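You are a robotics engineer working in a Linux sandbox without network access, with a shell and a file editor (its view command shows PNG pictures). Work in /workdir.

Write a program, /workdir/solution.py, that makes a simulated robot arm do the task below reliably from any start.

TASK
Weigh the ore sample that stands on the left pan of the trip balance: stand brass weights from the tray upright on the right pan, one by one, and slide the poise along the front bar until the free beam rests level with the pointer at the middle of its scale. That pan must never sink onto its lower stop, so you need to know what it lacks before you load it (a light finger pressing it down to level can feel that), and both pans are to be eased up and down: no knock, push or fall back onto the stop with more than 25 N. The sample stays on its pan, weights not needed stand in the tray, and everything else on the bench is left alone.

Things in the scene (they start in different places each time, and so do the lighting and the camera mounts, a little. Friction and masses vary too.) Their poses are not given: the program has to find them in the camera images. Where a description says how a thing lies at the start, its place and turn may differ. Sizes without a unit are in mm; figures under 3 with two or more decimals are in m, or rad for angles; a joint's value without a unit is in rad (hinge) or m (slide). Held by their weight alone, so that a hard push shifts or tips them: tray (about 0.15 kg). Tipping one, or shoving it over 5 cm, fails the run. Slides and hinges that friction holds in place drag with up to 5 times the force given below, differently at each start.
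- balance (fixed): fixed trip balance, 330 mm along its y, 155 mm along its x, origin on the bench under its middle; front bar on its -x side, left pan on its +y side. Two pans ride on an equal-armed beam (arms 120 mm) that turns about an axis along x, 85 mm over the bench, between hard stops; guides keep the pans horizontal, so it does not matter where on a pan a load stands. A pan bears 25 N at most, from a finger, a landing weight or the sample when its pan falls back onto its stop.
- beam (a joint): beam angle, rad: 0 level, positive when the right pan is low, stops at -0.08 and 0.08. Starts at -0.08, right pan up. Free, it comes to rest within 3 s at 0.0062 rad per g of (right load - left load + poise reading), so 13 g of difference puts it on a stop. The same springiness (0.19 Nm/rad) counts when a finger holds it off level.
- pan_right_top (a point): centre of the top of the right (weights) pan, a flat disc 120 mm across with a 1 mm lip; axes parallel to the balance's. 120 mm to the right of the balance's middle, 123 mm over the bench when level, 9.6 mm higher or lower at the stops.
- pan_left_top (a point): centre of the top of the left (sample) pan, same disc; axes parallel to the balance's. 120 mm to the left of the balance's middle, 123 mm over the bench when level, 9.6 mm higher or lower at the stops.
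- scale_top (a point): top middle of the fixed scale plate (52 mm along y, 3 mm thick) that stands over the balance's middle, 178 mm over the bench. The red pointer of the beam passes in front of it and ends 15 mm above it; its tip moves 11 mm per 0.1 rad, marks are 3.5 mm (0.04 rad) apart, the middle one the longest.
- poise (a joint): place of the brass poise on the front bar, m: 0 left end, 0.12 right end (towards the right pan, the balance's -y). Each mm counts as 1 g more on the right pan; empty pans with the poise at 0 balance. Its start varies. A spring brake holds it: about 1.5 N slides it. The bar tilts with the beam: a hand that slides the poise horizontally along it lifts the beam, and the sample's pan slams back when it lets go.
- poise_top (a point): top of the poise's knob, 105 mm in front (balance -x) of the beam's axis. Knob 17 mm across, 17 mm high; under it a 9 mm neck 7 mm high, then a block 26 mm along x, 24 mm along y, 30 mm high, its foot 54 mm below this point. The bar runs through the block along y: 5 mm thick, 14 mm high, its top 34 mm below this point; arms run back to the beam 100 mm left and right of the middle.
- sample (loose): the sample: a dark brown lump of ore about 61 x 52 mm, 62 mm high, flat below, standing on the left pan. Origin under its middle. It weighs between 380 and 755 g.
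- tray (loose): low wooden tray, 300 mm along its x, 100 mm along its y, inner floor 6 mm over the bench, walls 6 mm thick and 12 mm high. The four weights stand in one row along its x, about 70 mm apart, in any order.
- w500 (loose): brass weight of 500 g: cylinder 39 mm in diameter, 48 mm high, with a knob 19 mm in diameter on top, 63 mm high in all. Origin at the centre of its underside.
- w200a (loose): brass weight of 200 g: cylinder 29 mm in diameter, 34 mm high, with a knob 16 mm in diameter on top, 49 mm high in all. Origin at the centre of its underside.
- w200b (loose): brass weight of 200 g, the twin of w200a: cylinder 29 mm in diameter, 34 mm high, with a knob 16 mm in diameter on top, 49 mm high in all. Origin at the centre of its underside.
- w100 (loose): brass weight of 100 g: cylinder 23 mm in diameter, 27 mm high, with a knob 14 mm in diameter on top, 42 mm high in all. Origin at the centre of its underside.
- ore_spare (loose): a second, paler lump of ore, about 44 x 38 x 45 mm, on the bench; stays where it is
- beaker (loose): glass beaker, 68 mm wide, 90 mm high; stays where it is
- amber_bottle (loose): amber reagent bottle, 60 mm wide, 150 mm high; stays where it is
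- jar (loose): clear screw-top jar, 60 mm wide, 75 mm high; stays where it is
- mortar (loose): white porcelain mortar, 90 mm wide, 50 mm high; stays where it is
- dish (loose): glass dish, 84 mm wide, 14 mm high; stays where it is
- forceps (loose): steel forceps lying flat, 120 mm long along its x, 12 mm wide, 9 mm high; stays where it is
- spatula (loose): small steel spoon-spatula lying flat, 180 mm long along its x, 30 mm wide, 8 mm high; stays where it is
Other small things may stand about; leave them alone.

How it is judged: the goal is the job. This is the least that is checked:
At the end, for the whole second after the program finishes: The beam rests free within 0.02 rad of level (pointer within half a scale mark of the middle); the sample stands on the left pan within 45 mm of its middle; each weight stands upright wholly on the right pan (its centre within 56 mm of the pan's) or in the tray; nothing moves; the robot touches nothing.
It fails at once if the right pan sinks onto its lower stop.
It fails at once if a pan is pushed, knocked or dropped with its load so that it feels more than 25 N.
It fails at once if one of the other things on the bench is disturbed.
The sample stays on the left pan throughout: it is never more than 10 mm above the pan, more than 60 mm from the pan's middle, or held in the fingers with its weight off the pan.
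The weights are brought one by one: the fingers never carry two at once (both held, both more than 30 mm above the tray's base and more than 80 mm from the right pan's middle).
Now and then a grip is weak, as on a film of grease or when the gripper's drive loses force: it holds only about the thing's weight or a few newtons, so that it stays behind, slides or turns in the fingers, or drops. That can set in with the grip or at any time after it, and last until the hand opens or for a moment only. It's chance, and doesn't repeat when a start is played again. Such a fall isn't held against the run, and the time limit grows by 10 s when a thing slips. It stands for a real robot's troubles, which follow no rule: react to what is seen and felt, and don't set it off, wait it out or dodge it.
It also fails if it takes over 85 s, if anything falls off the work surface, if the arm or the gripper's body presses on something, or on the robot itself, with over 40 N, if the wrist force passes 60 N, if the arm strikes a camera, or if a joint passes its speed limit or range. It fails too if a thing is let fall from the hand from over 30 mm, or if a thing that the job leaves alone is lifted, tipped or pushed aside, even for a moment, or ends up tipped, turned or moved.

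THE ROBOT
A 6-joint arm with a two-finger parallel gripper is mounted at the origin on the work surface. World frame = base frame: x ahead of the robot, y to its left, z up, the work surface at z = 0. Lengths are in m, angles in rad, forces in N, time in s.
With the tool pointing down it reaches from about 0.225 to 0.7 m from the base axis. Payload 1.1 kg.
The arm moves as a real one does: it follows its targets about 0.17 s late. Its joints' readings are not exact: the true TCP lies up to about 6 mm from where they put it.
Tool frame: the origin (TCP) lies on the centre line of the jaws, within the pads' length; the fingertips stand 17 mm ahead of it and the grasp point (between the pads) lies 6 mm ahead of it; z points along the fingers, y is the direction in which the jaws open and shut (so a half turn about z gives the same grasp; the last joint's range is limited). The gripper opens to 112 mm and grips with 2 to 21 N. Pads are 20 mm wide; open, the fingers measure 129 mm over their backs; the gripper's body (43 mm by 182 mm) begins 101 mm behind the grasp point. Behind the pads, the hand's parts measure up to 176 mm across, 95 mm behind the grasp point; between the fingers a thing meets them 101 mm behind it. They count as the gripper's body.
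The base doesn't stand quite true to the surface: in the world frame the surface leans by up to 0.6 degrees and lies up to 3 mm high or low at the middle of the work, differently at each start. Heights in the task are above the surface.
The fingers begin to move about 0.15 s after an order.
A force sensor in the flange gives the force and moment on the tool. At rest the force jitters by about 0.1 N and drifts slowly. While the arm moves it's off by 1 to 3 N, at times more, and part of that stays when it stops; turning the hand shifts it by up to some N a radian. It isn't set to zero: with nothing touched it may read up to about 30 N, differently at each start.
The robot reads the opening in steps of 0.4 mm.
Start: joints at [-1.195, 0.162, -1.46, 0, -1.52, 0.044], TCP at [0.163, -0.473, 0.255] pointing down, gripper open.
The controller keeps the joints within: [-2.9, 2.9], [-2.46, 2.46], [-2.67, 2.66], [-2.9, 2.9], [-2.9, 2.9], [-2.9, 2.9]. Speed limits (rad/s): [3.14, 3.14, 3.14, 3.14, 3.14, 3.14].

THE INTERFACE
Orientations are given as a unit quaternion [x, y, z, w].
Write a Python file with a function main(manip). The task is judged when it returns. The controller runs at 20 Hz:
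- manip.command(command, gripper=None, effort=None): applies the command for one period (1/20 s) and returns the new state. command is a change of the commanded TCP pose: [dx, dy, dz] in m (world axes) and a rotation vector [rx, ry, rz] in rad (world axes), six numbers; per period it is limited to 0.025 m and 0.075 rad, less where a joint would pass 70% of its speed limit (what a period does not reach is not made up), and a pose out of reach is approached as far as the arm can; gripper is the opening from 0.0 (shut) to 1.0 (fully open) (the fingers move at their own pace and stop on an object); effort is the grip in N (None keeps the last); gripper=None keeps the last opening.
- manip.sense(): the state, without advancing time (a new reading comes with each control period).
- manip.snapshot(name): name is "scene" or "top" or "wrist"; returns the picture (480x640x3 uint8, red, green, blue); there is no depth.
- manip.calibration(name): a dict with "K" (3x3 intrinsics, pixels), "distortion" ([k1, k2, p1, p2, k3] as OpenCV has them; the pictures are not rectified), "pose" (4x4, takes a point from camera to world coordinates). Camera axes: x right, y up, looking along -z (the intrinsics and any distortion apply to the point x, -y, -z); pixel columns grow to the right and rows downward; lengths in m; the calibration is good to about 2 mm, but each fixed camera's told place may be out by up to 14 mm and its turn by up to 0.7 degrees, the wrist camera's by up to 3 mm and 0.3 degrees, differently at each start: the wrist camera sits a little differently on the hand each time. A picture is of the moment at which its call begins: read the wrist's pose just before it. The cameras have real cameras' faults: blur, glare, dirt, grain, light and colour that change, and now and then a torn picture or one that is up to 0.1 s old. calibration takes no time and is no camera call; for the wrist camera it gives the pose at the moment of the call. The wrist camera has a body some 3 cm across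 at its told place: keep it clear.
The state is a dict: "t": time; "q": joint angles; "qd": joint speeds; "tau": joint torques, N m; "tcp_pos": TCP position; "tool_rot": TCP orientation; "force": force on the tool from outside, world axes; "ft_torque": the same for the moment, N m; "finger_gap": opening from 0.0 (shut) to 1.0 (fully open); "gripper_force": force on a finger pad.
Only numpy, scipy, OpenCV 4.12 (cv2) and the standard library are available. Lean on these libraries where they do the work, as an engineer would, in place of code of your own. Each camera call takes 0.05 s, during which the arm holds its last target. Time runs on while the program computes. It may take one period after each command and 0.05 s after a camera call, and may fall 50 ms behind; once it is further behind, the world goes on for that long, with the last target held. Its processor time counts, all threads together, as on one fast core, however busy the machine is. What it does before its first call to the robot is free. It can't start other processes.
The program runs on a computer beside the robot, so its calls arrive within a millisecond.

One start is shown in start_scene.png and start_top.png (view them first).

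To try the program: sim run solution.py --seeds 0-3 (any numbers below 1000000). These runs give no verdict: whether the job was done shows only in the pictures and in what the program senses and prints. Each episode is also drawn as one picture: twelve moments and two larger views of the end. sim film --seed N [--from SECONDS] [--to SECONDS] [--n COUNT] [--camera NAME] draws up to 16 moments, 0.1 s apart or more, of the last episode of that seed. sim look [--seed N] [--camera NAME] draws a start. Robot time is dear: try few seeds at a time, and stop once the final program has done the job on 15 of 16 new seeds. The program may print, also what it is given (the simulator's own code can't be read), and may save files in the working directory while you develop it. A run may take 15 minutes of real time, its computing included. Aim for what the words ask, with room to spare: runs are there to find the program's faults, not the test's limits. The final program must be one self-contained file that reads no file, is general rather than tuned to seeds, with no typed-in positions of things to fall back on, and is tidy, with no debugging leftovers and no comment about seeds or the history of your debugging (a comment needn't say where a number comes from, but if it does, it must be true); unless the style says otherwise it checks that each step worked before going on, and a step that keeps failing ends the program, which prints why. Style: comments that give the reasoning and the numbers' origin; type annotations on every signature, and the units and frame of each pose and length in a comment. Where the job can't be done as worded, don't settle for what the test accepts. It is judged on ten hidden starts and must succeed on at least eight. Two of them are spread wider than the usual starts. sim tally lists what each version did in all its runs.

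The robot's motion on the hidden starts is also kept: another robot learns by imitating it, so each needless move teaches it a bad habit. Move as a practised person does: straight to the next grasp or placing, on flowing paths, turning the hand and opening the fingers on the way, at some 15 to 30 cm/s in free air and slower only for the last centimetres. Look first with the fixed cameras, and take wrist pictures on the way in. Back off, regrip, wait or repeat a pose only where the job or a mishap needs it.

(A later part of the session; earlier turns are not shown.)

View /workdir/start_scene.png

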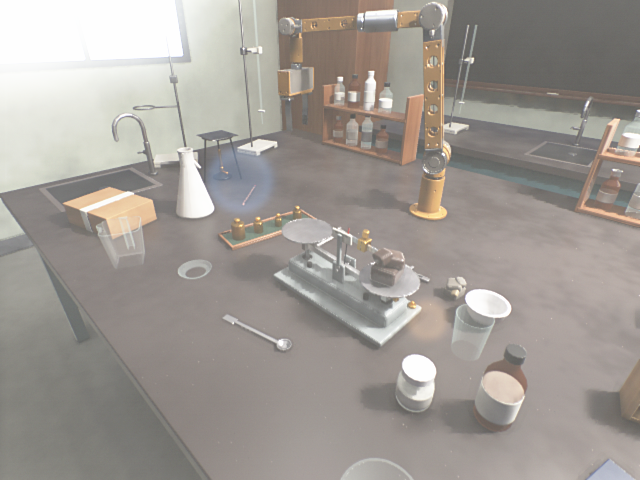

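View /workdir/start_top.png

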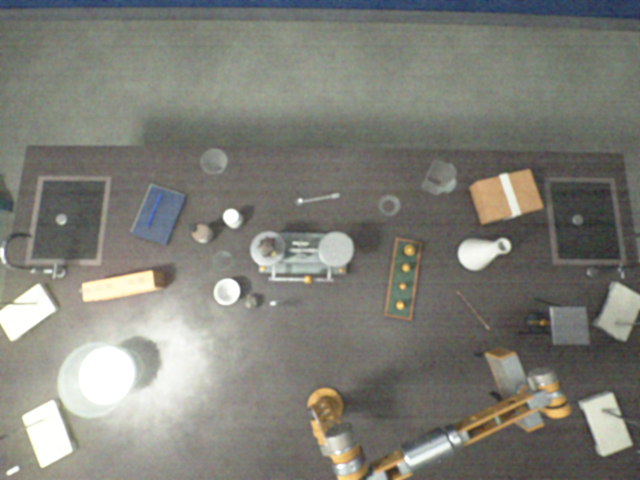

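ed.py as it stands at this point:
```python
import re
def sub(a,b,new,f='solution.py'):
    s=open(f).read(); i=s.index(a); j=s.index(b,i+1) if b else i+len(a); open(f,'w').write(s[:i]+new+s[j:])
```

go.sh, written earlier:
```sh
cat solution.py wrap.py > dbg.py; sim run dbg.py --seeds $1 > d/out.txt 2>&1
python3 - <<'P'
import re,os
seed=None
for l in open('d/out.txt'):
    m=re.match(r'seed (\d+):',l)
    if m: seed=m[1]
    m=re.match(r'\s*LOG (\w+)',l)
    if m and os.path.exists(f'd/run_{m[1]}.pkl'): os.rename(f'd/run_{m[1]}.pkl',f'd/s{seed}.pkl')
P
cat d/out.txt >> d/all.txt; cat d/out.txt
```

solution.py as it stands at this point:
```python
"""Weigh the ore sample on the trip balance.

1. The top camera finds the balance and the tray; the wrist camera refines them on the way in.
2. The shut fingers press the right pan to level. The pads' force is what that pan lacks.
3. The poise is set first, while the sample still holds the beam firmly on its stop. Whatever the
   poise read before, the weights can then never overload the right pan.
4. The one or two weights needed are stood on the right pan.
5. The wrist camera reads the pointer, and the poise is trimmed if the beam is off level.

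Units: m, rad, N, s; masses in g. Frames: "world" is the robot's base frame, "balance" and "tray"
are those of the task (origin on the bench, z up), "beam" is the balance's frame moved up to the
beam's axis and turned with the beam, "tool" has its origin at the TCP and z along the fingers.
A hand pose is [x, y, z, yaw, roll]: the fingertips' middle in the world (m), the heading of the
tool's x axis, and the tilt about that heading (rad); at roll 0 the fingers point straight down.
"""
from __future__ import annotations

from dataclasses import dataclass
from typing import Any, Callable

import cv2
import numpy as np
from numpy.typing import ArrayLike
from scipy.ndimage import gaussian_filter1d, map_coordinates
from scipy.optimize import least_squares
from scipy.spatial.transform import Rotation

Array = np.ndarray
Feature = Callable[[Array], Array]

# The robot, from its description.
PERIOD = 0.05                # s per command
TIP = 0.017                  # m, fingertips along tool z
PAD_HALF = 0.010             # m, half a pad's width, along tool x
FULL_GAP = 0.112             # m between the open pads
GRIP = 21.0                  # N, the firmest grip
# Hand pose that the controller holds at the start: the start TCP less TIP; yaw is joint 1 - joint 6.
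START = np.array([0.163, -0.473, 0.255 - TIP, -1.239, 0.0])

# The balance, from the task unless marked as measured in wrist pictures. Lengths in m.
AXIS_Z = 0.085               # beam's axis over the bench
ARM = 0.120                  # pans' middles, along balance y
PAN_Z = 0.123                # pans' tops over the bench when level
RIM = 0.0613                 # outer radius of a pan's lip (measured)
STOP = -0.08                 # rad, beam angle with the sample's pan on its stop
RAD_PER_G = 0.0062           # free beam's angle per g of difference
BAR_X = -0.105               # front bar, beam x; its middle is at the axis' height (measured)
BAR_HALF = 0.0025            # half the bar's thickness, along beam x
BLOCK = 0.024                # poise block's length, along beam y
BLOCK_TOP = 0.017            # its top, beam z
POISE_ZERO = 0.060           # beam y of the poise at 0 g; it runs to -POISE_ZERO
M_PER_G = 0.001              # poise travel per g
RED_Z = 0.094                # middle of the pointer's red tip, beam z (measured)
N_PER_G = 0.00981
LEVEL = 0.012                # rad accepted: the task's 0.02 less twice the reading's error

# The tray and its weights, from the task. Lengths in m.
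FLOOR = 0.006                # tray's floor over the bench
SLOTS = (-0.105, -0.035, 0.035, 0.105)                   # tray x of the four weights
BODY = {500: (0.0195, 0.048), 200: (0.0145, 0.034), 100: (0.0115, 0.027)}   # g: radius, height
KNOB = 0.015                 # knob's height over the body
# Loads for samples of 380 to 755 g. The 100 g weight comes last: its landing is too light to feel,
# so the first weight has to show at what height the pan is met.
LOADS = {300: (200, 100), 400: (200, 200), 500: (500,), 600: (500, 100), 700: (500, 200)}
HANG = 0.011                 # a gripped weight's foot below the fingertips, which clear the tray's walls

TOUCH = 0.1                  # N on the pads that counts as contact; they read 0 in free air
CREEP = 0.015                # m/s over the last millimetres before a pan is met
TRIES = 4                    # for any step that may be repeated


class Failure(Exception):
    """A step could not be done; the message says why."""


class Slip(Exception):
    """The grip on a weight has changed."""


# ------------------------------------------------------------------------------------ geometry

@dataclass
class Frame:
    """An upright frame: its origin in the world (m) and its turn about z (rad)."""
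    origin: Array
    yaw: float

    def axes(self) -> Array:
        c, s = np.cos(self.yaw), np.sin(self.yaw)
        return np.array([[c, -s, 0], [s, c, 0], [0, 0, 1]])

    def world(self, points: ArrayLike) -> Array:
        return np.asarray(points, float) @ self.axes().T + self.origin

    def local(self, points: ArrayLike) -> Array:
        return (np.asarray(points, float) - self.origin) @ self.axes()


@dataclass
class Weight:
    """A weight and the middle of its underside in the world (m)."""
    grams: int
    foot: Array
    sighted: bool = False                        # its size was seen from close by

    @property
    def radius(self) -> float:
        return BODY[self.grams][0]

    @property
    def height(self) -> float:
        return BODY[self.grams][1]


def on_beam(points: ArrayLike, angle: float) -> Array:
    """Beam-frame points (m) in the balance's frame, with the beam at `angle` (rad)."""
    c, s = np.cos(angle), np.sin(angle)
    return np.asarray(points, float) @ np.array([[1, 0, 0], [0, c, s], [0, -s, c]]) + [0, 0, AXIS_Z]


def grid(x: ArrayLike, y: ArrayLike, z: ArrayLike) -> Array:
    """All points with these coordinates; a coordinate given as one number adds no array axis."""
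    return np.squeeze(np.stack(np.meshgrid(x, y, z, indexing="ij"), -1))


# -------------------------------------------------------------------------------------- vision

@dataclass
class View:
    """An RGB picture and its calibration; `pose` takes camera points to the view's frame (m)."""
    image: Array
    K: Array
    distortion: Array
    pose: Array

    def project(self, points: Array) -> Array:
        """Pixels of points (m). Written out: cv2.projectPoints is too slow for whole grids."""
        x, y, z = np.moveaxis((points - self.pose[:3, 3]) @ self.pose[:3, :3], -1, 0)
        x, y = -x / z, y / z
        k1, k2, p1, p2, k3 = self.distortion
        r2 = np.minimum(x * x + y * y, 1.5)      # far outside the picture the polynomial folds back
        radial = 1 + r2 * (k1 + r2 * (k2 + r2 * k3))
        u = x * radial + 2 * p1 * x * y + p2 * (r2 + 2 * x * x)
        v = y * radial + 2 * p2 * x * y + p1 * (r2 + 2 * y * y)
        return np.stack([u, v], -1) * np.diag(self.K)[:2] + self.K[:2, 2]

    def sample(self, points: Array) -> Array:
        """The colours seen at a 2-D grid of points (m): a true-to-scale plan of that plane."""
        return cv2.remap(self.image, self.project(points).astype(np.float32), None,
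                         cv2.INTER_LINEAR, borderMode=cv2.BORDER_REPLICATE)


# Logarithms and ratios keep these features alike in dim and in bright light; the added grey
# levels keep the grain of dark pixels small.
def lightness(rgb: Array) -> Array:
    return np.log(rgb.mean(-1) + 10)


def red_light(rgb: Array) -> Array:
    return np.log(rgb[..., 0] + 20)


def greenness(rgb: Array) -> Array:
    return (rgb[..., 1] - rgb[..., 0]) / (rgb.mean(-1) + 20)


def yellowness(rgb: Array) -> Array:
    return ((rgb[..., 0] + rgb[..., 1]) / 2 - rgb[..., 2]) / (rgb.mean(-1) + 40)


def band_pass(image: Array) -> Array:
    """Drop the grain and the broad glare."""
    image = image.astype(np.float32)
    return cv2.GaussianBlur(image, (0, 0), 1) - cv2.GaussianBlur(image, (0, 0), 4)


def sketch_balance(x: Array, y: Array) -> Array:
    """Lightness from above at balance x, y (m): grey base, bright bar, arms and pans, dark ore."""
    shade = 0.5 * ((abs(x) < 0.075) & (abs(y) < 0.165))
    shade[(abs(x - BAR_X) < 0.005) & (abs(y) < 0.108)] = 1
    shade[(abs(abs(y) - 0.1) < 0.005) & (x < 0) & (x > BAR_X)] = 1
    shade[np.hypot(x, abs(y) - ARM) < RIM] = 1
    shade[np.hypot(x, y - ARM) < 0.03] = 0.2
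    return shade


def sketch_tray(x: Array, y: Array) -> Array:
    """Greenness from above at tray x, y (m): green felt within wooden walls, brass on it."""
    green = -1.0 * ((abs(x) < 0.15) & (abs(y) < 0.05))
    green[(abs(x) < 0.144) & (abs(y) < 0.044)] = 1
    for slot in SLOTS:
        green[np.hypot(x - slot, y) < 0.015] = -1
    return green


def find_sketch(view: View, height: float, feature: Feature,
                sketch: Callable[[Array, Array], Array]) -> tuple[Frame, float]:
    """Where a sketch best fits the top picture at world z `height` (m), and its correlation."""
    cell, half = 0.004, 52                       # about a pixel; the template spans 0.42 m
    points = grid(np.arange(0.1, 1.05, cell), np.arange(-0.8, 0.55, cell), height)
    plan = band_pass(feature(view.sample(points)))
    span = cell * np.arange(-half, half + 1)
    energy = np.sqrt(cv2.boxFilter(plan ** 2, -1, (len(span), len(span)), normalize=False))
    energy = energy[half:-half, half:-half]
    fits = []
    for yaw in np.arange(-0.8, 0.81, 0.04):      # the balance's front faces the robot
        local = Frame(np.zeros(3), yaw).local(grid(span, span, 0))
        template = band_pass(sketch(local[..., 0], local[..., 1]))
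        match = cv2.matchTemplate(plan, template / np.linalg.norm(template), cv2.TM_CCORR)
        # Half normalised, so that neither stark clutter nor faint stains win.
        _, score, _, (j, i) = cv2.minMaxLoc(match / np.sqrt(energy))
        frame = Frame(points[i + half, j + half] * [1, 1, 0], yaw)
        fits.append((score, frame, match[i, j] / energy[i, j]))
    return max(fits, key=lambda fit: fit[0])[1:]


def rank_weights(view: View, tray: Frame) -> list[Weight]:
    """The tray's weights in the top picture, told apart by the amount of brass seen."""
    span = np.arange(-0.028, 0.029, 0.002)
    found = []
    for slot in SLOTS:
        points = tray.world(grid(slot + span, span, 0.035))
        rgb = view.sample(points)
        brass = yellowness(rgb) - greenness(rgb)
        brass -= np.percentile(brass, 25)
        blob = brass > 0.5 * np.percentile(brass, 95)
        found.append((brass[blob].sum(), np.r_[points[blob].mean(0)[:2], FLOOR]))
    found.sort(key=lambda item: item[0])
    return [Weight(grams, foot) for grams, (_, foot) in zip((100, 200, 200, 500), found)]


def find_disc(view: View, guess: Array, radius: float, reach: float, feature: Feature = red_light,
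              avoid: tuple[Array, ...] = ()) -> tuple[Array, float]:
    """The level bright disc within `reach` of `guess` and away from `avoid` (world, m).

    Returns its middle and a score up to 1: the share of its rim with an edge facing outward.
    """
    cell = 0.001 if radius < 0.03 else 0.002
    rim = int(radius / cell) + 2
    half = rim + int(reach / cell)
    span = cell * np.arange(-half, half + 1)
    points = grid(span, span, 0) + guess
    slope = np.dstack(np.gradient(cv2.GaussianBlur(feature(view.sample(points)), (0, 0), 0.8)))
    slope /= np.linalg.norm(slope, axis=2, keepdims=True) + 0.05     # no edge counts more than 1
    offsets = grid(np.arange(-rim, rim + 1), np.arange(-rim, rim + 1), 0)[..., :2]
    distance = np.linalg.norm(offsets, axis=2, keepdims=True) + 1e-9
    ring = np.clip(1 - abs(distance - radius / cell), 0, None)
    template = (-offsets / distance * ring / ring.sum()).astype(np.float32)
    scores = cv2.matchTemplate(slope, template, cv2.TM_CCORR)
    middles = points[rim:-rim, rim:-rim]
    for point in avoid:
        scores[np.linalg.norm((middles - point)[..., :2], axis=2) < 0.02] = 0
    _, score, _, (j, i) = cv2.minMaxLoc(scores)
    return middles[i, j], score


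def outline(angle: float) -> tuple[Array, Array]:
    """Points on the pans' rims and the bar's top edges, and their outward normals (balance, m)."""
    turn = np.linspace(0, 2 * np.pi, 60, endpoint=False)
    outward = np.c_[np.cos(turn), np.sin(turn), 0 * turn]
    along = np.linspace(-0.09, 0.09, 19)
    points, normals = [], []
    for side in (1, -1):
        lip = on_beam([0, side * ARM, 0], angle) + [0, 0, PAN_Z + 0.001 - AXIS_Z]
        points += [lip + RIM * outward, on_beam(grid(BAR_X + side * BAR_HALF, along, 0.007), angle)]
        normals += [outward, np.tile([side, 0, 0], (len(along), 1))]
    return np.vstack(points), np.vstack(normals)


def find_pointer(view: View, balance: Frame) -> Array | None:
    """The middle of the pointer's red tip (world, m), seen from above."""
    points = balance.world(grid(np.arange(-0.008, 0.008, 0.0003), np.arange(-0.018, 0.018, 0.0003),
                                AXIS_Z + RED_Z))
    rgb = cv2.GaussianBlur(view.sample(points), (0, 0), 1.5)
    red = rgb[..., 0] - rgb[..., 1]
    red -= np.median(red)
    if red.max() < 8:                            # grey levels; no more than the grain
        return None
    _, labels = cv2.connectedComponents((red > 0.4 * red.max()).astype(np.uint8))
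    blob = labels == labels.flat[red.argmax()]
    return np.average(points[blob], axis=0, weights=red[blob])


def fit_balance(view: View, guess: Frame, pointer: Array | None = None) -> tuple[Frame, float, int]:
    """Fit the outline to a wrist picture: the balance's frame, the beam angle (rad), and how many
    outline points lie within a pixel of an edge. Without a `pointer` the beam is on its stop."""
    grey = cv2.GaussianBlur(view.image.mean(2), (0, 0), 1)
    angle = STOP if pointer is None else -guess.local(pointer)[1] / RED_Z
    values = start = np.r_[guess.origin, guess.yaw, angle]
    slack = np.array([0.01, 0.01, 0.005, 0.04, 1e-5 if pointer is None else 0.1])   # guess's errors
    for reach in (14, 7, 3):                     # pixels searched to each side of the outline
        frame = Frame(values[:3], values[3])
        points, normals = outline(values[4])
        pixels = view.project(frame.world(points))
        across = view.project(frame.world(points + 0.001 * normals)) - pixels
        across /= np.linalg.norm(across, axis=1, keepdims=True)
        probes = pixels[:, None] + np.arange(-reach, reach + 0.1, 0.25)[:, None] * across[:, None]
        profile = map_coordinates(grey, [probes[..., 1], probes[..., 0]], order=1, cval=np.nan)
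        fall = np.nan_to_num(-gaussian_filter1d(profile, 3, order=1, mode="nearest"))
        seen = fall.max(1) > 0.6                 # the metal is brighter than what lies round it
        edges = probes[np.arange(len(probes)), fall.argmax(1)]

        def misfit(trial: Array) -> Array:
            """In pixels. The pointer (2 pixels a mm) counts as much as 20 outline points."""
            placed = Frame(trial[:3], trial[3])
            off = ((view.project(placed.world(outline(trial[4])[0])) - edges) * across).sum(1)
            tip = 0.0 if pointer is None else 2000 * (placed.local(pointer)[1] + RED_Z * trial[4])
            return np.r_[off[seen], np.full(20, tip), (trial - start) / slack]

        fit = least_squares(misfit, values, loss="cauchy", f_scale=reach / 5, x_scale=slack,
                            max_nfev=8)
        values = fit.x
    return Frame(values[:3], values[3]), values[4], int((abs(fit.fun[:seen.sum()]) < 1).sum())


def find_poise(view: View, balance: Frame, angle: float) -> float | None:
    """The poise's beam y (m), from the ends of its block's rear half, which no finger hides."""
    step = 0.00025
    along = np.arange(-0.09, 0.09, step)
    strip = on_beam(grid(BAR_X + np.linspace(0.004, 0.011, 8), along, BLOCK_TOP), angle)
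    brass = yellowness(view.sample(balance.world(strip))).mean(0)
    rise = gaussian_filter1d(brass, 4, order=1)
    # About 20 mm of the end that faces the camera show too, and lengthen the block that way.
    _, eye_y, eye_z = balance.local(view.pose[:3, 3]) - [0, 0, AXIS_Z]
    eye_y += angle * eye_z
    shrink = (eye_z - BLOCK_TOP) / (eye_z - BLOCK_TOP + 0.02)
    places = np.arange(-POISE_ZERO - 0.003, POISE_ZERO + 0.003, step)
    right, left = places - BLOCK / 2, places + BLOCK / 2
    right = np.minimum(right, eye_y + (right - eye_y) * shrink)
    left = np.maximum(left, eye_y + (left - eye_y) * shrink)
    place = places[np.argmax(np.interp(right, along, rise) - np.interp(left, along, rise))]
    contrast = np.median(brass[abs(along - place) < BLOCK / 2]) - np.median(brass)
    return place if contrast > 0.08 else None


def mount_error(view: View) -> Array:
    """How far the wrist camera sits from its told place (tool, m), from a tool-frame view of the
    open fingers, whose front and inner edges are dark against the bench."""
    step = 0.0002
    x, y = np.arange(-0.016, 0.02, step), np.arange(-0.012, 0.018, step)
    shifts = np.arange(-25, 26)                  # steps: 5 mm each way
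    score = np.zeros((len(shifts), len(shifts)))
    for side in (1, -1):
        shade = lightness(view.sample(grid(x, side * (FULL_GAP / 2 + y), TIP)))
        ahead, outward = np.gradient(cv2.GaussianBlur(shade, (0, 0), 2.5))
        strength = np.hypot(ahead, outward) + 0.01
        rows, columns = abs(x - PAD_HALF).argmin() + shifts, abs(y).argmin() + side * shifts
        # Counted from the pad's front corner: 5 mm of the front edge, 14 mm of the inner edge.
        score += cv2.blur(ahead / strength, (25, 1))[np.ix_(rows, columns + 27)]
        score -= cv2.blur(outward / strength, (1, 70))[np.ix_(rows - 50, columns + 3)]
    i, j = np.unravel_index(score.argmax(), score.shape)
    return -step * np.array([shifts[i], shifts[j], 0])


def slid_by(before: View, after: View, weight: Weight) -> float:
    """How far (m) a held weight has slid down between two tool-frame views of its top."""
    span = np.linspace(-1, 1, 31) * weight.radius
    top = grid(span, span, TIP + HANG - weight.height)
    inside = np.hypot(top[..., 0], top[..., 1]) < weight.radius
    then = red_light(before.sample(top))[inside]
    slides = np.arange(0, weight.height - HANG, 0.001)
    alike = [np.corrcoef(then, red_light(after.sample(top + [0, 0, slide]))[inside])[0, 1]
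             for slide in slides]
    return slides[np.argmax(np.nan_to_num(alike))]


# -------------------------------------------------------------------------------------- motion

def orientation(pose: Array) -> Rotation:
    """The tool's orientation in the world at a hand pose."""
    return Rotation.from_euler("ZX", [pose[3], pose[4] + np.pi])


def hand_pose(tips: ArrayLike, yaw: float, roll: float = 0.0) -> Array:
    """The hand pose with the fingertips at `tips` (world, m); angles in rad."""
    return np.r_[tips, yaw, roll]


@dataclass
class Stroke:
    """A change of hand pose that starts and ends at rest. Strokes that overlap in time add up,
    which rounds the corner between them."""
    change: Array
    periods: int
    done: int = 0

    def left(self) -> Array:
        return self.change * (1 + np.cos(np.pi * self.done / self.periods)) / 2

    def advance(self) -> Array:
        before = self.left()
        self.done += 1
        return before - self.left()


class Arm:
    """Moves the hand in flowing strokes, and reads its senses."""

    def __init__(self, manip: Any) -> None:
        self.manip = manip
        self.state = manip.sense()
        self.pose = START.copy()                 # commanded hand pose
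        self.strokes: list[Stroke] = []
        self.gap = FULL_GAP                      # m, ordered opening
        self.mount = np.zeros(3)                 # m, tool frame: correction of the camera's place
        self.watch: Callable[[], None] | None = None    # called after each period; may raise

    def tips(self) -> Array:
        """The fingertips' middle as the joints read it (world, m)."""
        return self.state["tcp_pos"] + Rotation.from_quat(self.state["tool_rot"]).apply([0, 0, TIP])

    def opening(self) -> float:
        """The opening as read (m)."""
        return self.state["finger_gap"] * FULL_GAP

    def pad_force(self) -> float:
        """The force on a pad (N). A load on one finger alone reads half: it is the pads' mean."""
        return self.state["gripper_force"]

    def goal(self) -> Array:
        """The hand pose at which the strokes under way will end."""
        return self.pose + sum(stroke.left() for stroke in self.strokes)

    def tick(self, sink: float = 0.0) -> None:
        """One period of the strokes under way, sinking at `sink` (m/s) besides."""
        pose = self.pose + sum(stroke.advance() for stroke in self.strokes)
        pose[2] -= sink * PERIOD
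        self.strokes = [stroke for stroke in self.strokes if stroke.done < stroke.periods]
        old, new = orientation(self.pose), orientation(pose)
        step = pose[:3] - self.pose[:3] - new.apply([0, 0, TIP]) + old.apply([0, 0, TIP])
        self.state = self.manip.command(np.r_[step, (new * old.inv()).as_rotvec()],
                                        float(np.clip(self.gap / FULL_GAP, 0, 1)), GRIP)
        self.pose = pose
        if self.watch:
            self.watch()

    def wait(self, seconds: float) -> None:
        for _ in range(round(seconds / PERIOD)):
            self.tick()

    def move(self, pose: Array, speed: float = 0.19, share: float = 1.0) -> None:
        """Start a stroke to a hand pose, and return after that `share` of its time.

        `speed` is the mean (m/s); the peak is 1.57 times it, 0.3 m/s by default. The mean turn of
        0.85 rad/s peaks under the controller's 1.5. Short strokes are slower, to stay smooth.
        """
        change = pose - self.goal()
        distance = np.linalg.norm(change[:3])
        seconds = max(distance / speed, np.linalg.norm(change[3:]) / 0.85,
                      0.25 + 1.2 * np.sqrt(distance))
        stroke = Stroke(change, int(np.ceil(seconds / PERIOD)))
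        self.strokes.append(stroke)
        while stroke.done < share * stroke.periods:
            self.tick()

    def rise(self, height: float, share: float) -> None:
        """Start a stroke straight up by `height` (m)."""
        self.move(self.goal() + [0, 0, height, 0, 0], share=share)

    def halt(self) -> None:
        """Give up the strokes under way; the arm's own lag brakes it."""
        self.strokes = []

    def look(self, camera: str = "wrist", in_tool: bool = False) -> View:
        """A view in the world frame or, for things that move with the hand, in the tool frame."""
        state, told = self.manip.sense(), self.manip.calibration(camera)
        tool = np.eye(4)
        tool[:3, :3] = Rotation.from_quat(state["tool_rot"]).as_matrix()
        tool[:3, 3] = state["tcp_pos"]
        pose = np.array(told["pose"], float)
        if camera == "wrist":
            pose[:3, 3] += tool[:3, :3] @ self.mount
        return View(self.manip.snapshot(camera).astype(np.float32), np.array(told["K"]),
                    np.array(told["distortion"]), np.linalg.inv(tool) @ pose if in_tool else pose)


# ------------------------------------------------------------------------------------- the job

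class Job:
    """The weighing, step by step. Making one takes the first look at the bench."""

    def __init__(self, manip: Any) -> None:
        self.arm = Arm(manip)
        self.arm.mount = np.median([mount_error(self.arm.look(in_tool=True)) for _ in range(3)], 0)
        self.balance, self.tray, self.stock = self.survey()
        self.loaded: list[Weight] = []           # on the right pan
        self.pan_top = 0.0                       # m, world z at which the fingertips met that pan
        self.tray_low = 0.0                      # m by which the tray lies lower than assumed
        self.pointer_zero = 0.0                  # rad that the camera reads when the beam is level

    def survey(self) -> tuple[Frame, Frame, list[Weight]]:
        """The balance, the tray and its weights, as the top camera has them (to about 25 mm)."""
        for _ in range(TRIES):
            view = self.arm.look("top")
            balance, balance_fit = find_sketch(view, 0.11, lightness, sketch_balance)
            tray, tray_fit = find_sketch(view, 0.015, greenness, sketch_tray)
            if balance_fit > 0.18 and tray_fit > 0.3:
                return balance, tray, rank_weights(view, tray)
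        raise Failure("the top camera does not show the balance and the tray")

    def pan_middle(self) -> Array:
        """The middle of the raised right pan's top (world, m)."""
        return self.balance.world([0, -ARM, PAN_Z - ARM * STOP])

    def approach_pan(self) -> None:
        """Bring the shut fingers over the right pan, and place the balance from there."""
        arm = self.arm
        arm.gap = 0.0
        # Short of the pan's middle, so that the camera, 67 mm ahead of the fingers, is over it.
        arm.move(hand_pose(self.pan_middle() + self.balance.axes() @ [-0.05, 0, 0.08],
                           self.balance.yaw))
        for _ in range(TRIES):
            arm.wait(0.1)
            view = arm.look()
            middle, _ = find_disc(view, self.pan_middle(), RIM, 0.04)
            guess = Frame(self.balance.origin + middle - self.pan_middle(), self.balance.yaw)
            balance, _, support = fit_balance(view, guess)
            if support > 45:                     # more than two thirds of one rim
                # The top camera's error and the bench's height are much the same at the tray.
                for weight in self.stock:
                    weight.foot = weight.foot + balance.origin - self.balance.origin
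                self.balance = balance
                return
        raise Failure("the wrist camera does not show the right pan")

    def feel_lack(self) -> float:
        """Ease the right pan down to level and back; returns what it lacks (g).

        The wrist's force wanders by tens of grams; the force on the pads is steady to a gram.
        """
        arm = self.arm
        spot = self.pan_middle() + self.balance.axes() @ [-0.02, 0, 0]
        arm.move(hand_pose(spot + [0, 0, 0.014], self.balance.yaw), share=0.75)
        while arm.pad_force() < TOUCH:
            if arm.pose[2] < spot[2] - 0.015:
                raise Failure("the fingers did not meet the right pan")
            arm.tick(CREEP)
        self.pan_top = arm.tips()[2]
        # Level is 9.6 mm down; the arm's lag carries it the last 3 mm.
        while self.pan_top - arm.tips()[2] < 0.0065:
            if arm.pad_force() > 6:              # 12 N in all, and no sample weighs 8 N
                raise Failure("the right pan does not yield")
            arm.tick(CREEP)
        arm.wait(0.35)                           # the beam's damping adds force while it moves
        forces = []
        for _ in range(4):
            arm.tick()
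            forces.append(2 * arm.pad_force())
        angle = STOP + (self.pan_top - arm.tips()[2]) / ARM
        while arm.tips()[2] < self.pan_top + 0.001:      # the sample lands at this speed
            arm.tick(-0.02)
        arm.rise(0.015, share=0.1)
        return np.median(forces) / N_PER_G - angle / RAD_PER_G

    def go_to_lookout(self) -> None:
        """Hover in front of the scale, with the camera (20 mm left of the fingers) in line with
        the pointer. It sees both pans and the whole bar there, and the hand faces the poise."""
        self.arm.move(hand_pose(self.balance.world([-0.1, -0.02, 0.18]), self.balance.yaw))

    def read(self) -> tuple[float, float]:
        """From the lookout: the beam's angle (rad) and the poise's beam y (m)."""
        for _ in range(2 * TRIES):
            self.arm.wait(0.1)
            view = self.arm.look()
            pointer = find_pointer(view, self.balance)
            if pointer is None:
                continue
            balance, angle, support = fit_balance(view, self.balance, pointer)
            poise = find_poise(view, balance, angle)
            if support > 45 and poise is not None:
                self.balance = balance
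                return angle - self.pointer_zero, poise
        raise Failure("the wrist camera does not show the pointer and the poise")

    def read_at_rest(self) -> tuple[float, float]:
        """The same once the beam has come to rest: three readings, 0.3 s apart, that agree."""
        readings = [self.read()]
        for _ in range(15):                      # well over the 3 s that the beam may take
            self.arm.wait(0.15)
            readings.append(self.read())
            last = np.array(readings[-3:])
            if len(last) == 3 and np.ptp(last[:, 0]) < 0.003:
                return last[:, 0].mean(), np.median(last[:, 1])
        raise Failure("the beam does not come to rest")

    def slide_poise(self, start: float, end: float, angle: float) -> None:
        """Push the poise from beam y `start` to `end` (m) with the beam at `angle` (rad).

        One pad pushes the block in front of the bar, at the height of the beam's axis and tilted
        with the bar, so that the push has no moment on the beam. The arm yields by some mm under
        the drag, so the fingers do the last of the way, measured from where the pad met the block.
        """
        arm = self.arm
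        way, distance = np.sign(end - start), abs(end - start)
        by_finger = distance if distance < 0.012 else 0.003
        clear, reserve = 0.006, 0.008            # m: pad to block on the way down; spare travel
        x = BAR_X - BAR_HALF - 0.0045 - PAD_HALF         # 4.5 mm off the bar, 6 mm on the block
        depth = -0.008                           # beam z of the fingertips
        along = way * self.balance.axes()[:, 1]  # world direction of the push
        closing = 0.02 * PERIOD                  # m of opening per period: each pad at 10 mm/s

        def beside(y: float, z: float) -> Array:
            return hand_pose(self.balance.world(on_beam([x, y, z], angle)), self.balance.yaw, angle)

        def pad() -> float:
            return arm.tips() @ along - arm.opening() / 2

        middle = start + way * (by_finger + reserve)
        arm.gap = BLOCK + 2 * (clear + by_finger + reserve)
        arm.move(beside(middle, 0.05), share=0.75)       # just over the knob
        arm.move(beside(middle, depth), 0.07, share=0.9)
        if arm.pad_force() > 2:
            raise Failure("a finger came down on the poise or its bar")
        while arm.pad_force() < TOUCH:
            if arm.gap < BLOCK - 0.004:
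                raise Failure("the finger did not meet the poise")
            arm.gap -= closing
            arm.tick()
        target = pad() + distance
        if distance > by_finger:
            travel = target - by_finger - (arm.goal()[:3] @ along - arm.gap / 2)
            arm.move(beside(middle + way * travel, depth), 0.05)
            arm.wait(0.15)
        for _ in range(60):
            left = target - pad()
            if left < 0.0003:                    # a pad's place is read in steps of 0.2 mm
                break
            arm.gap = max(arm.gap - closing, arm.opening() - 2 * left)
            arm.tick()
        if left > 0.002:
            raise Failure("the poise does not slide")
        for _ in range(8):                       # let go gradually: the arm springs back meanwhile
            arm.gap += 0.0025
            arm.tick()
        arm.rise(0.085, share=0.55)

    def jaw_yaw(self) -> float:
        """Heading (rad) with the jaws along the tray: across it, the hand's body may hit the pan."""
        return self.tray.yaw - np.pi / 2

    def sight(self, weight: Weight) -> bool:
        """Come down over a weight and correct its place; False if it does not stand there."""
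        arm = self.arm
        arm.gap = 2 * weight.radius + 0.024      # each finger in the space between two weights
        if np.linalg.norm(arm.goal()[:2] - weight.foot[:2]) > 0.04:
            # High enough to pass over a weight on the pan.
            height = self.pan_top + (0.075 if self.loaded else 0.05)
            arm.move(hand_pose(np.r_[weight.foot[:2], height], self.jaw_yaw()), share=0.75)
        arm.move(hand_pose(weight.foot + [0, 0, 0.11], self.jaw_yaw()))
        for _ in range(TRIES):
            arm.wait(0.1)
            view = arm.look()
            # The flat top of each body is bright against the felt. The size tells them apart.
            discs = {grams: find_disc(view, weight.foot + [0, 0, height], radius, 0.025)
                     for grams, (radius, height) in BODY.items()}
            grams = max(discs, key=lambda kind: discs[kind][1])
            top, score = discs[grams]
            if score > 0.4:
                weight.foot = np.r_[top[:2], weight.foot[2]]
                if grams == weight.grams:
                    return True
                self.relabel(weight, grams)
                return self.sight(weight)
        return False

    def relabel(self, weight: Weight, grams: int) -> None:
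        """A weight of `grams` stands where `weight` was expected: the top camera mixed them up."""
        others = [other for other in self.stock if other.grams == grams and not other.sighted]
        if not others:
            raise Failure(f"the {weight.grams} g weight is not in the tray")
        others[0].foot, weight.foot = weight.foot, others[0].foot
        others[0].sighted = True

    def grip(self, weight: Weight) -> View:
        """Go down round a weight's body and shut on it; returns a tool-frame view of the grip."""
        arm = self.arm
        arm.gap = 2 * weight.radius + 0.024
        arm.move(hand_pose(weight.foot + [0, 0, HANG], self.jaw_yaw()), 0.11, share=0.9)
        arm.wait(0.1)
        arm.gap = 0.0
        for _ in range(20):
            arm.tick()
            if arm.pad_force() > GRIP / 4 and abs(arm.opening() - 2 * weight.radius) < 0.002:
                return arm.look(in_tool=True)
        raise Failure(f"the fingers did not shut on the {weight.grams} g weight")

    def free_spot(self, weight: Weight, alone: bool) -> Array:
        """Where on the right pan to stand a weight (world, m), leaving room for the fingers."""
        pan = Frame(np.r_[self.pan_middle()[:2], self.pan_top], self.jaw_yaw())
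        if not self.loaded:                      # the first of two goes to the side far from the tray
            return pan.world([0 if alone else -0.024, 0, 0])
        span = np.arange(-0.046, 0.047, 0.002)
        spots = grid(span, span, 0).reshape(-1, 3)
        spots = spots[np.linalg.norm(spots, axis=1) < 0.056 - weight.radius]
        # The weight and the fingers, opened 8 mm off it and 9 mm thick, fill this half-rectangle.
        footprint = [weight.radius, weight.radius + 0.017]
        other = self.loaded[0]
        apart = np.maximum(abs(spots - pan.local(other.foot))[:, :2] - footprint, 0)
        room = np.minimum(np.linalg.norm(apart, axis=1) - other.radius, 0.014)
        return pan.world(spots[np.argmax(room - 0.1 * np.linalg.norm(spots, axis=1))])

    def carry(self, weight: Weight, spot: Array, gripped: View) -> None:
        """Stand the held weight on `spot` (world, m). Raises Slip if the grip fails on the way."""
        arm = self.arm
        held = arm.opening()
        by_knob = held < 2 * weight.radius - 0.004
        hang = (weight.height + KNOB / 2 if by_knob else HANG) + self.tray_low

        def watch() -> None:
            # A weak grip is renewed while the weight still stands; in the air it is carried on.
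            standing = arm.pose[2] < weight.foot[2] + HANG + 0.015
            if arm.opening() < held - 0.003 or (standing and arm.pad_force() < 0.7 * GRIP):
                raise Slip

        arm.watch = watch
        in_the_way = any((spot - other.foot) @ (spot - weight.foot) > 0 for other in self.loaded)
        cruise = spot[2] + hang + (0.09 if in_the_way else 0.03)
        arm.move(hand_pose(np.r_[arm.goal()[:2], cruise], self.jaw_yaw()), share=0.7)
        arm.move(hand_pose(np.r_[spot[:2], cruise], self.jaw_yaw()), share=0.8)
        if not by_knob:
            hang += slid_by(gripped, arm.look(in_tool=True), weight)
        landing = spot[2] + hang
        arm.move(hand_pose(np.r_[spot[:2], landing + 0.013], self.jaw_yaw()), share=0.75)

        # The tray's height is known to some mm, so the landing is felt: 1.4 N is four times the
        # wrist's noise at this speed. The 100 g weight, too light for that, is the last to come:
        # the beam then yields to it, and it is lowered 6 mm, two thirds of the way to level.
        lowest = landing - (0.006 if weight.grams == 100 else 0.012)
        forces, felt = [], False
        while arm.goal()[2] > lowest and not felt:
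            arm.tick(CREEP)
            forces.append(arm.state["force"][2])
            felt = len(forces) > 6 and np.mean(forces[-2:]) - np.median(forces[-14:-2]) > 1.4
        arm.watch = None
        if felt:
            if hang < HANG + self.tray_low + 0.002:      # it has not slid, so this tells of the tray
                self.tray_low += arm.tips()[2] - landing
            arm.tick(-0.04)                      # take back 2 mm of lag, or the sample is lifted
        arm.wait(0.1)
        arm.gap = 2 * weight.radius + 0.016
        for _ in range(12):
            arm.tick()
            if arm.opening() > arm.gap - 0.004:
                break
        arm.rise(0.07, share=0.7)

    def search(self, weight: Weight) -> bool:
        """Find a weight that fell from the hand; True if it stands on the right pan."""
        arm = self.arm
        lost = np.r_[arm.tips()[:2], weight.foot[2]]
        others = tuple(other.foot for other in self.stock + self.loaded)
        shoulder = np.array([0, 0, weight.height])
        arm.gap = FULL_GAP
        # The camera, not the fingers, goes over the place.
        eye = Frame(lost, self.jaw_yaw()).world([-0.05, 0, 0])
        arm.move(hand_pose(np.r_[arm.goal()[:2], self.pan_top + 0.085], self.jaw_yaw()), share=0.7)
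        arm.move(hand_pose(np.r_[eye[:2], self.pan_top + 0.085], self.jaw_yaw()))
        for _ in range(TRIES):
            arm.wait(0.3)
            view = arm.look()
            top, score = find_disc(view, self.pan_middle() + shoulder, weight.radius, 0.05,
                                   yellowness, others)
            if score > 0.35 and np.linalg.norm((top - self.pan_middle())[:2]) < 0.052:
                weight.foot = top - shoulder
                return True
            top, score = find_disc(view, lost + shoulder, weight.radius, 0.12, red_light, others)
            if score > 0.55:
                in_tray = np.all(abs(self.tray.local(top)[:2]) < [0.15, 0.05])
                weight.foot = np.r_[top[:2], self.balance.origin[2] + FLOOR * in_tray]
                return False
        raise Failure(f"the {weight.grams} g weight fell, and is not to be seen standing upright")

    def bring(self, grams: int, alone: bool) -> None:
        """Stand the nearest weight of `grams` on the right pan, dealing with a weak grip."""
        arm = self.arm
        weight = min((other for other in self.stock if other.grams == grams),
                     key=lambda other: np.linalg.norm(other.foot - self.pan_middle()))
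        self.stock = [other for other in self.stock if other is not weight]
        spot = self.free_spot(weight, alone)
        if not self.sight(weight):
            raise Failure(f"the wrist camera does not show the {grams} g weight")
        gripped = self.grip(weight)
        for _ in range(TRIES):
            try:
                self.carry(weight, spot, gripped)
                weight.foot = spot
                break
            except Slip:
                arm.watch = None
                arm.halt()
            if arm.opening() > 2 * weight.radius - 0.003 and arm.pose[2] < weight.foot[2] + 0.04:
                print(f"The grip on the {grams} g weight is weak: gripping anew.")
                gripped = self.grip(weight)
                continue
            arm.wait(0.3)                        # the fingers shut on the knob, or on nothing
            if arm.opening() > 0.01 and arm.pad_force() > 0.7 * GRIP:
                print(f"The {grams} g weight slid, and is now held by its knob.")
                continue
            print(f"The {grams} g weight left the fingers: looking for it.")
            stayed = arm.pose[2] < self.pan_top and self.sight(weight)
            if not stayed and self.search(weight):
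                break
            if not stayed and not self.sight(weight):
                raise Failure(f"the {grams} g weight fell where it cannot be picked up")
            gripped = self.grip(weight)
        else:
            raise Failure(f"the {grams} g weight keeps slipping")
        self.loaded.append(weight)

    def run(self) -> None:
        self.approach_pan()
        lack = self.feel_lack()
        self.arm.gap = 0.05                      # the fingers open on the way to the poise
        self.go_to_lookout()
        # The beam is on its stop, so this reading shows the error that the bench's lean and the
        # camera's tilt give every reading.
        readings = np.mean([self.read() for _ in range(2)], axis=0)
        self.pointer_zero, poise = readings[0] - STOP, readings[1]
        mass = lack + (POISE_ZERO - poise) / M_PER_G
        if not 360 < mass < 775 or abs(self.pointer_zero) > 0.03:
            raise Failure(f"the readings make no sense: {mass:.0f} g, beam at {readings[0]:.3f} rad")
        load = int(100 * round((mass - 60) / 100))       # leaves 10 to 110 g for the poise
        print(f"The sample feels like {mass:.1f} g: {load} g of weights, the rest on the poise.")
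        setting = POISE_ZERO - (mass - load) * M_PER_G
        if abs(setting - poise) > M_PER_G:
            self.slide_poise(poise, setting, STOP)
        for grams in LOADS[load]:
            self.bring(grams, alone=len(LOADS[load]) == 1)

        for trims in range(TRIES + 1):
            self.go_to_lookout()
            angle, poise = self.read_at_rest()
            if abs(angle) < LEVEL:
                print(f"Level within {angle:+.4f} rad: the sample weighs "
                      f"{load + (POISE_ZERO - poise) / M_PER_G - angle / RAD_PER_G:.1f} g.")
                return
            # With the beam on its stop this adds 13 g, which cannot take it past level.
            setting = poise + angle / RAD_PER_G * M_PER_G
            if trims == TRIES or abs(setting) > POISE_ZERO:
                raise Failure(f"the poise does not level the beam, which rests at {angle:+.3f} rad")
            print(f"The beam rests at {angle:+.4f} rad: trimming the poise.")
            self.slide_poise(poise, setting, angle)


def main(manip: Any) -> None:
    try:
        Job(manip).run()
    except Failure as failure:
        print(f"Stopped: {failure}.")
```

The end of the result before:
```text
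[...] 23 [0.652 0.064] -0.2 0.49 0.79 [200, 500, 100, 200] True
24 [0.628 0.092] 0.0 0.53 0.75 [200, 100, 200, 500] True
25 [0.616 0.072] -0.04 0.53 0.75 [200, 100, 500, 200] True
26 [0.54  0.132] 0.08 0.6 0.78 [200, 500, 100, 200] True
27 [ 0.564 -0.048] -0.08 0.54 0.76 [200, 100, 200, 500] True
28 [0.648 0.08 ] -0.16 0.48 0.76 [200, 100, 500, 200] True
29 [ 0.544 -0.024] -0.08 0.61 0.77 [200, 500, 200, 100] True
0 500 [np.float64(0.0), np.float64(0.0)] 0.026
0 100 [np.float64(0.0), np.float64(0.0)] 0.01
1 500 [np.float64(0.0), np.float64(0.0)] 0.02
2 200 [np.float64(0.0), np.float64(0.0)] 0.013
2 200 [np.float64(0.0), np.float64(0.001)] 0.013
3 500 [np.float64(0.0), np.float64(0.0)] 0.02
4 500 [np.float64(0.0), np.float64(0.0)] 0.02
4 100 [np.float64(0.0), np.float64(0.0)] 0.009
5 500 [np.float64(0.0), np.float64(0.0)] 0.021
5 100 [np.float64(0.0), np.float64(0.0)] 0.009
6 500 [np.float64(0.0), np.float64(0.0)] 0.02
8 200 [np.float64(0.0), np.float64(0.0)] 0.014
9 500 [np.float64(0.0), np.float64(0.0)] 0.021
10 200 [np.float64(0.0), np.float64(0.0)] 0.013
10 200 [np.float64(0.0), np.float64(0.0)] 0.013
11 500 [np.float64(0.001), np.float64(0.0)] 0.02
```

```bash
cd /workdir; python3 - <<'E'
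from ed import sub
sub('''    sighted: bool''','\n    @property','')
sub('    def sight(','    def grip(','''    def sight(self, weight: Weight) -> int | None:
        """Come down over a weight and correct its place; returns the size (g) that stands there."""
        arm = self.arm
        arm.gap = 2 * weight.radius + 0.024      # each finger in the space between two weights
        if np.linalg.norm(arm.goal()[:2] - weight.foot[:2]) > 0.04:
            height = self.pan_top + (0.075 if self.loaded else 0.05)     # clears what is on the pan
            arm.move(hand_pose(np.r_[weight.foot[:2], height], self.jaw_yaw()), share=0.75)
        arm.move(hand_pose(weight.foot + [0, 0, 0.11], self.jaw_yaw()))
        for _ in range(TRIES):
            arm.wait(0.1)
            view = arm.look()
            # The flat top of each body is bright against the felt.
            discs = {grams: find_disc(view, weight.foot + [0, 0, height], radius, 0.025)
                     for grams, (radius, height) in BODY.items()}
            grams = max(discs, key=lambda kind: discs[kind][1])
            top, score = discs[grams]
            if score > 0.4:
                weight.foot = np.r_[top[:2], weight.foot[2]]
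                return grams
        return None

    def choose(self, grams: int) -> Weight:
        """Come down over the nearest weight of `grams` in the tray, and strike it off the stock.
        Should the top camera have mixed up two sizes, the next likeliest weight is tried."""
        for weight in sorted(self.stock, key=lambda other: (
                abs(other.grams - grams), np.linalg.norm(other.foot - self.pan_middle()))):
            weight.grams = self.sight(weight) or 0
            if weight.grams == grams:
                self.stock = [other for other in self.stock if other is not weight]
                return weight
        raise Failure(f"the wrist camera shows no {grams} g weight in the tray")

''')
sub('''            weight.grams = self.sight(weight) or 0
            if weight.grams == grams:''',None,'''            seen = self.sight(weight)
            weight.grams = seen or weight.grams
            if seen == grams:''')
sub('        weight = min((other for','        gripped = self.grip(weight)\n        for','''        weight = self.choose(grams)
        spot = self.free_spot(weight, alone)
''')
sub('            stayed = arm.pose','            gripped = self.grip(weight)\n        else','''            if arm.pose[2] > self.pan_top or self.sight(weight) != grams:    # else it stayed behind
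                if self.search(weight):
                    break
                if self.sight(weight) != grams:
                    raise Failure(f"the {grams} g weight fell where it cannot be picked up")
''')
E
cat >> wrap.py <<'E'
def _spy(name,fmt=lambda r:r):
    f=globals()[name]
    def g(*a,**k):
        r=f(*a,**k); _notes.setdefault(name,[]).append(fmt(r)); return r
    globals()[name]=g
_notes={}
_spy('find_disc',lambda r:round(r[1],2)); _spy('fit_balance',lambda r:(round(r[1],4),r[2])); _spy('slid_by'); _spy('find_poise',lambda r:r and round(r*1e3,2))
_main2=main
def main(m):
    try: _main2(m)
    finally:
        for k,v in _notes.items(): print(' ',k,v)
E
sh go.sh 12-23 | grep -v -E "LOG|drawn|printed" | cut -c1-200
```

```text
seed 12: ran (31.29 s, 0.19 s of it while the program computed)
  peaks (forces smoothed over 0.04 s; joint_speed as a share of its limit): {'wrist_N': 6.82, 'joint_speed': 0.33}
    The sample feels like 679.1 g: 600 g of weights, the rest on the poise.
    Level within -0.0075 rad: the sample weighs 679.2 g.
      find_disc [0.7, 0.86, 0.46, 0.43, 0.29, 0.31, 0.82]
      fit_balance [(-0.08, 100), (-0.08, 80), (-0.0846, 93), (-0.0104, 97), (-0.0099, 99), (-0.0092, 100)]
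      find_poise [44.25, 45.0, -18.0, -18.0, -18.0]
      slid_by [0.0, 0.0]
seed 13: ran (26.09 s, 0.19 s of it while the program computed)
  peaks (forces smoothed over 0.04 s; joint_speed as a share of its limit): {'wrist_N': 6.65, 'joint_speed': 0.36}
    The sample feels like 586.5 g: 500 g of weights, the rest on the poise.
    Level within -0.0071 rad: the sample weighs 587.6 g.
      find_disc [0.74, 0.84, 0.44, 0.38]
      fit_balance [(-0.08, 103), (-0.0781, 66), (-0.0841, 96), (-0.0088, 102), (-0.0086, 99), (-0.0071, 98)]
      find_poise [59.0, 58.75, -26.5, -26.75, -26.5]
      slid_by [0.0]
seed 14: ran (33.67 s, 0.32 s of it while the program computed)
  peaks (forces smoothed over 0.04 s; joint_speed as a share of its limit): {'wrist_N': 6.72, 'joint_speed': 0.38}
    The sample feels like 728.4 g: 700 g of weights, the rest on the poise.
    Level within -0.0079 rad: the sample weighs 729.0 g.
      find_disc [0.72, 0.79, 0.41, 0.39, 0.29, 0.8, 0.43]
      fit_balance [(-0.08, 114), (-0.0806, 68), (-0.0842, 104), (-0.0111, 107), (-0.0108, 103), (-0.0092, 105)]
      find_poise [-27.0, -26.25, 32.25, 32.25, 32.25]
      slid_by [0.0, 0.0]
seed 15: ran (29.88 s, 0.28 s of it while the program computed)
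  peaks (forces smoothed over 0.04 s; joint_speed as a share of its limit): {'wrist_N': 4.99, 'joint_speed': 0.32}
    The sample feels like 475.2 g: 400 g of weights, the rest on the poise.
    Level within -0.0071 rad: the sample weighs 476.6 g.
      find_disc [0.76, 0.39, 0.77, 0.48, 0.33, 0.76, 0.46]
      fit_balance [(-0.08, 120), (-0.0712, 72), (-0.0781, 90), (-0.003, 92), (-0.0014, 96), (-0.0009, 95)]
      find_poise [19.25, 18.75, -15.5, -15.5, -15.5]
      slid_by [0.0, 0.0]
seed 16: ran (30.39 s, 0.14 s of it while the program computed)
  peaks (forces smoothed over 0.04 s; joint_speed as a share of its limit): {'wrist_N': 4.37, 'joint_speed': 0.36}
    The sample feels like 407.6 g: 300 g of weights, the rest on the poise.
    Level within +0.0011 rad: the sample weighs 408.3 g.
      find_disc [0.71, 0.25, 0.86, 0.52, 0.25, 0.28, 0.76]
      fit_balance [(-0.08, 96), (-0.0821, 66), (-0.0889, 99), (-0.0052, 97), (-0.0036, 103), (-0.0044, 109)]
      find_poise [-43.75, -43.0, -48.5, -48.5, -48.5]
      slid_by [0.0, 0.0]
seed 17: ran (32.67 s, 0.17 s of it while the program computed)
  peaks (forces smoothed over 0.04 s; joint_speed as a share of its limit): {'wrist_N': 6.73, 'joint_speed': 0.36}
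    The sample feels like 509.5 g: 400 g of weights, the rest on the poise.
    Level within -0.0007 rad: the sample weighs 509.6 g.
      find_disc [0.63, 0.31, 0.84, 0.37, 0.26, 0.84, 0.38]
      fit_balance [(-0.08, 102), (-0.0857, 80), (-0.0831, 101), (-0.0058, 93), (-0.0051, 88), (-0.0047, 89)]
      find_poise [-13.0, -13.25, -50.0, -49.5, -49.5]
      slid_by [0.0, 0.0]
seed 18: ran (24.72 s, 0.17 s of it while the program computed)
  peaks (forces smoothed over 0.04 s; joint_speed as a share of its limit): {'wrist_N': 6.28, 'joint_speed': 0.34}
    The sample feels like 525.0 g: 500 g of weights, the rest on the poise.
    Level within -0.0020 rad: the sample weighs 524.8 g.
      find_disc [0.7, 0.68, 0.39, 0.36]
      fit_balance [(-0.08, 97), (-0.0876, 73), (-0.0837, 92), (-0.008, 101), (-0.0075, 100), (-0.0074, 98)]
      find_poise [-10.0, -9.5, 35.5, 35.5, 35.5]
      slid_by [0.003]
seed 19: ran (30.92 s, 0.17 s of it while the program computed)
  peaks (forces smoothed over 0.04 s; joint_speed as a share of its limit): {'wrist_N': 7.42, 'joint_speed': 0.34}
    The sample feels like 582.7 g: 500 g of weights, the rest on the poise.
    The beam rests at -0.0135 rad: trimming the poise.
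    Level within -0.0018 rad: the sample weighs 583.8 g.
      find_disc [0.72, 0.83, 0.42, 0.43]
      fit_balance [(-0.08, 121), (-0.085, 73), (-0.08, 91), (-0.0173, 89), (-0.0157, 97), (-0.0151, 95), (-0.0058, 99), (-0.004, 98), (-0.0031, 96)]
      find_poise [-4.0, -4.5, -21.5, -21.75, -21.75, -23.25, -23.5, -23.5]
      slid_by [0.0]
seed 20: ran (30.9 s, 0.05 s of it while the program computed)
  peaks (forces smoothed over 0.04 s; joint_speed as a share of its limit): {'wrist_N': 6.32, 'joint_speed': 0.36}
    The sample feels like 433.9 g: 400 g of weights, the rest on the poise.
    Level within -0.0074 rad: the sample weighs 433.7 g.
      find_disc [0.77, 0.2, 0.83, 0.45, 0.35, 0.83, 0.45]
      fit_balance [(-0.08, 111), (-0.085, 85), (-0.0858, 99), (-0.0145, 103), (-0.0124, 103), (-0.0115, 104)]
      find_poise [-59.75, -59.0, 27.5, 27.5, 27.5]
      slid_by [0.0, 0.0]
seed 21: ran (35.08 s, 0.07 s of it while the program computed)
  peaks (forces smoothed over 0.04 s; joint_speed as a share of its limit): {'wrist_N': 7.58, 'joint_speed': 0.33}
    The sample feels like 674.9 g: 600 g of weights, the rest on the poise.
    Level within +0.0002 rad: the sample weighs 675.0 g.
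      find_disc [0.71, 0.79, 0.47, 0.46, 0.27, 0.32, 0.83]
      fit_balance [(-0.08, 86), (-0.0982, 64), (-0.0932, 79), (-0.0171, 80), (-0.0151, 80), (-0.0143, 77)]
      find_poise [46.5, 46.0, -15.0, -15.0, -15.0]
      slid_by [0.0, 0.0]
seed 22: ran (23.93 s, 0.08 s of it while the program computed)
  peaks (forces smoothed over 0.04 s; joint_speed as a share of its limit): {'wrist_N': 6.51, 'joint_speed': 0.37}
    The sample feels like 600.7 g: 500 g of weights, the rest on the poise.
    Level within -0.0063 rad: the sample weighs 602.0 g.
      find_disc [0.74, 0.34, 0.84, 0.41, 0.29, 0.28, 0.83, 0.33, 0.84, 0.36, 0.85, 0.41, 0.44]
      fit_balance [(-0.08, 104), (-0.0932, 75), (-0.0856, 90), (-0.016, 95), (-0.0158, 91), (-0.0155, 95)]
      find_poise [-39.75, -40.75, -41.0, -41.0, -41.0]
      slid_by [0.0]
seed 23: ran (17.01 s, 0.16 s of it while the program computed)
  peaks (forces smoothed over 0.04 s; joint_speed as a share of its limit): {'wrist_N': 7.89, 'joint_speed': 0.21}
    The sample feels like 696.1 g: 600 g of weights, the rest on the poise.
    Stopped: the poise does not slide.
      find_disc [0.73]
      fit_balance [(-0.08, 91), (-0.0928, 56), (-0.0888, 89)]
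      find_poise [35.75, 36.0]
12 run
```

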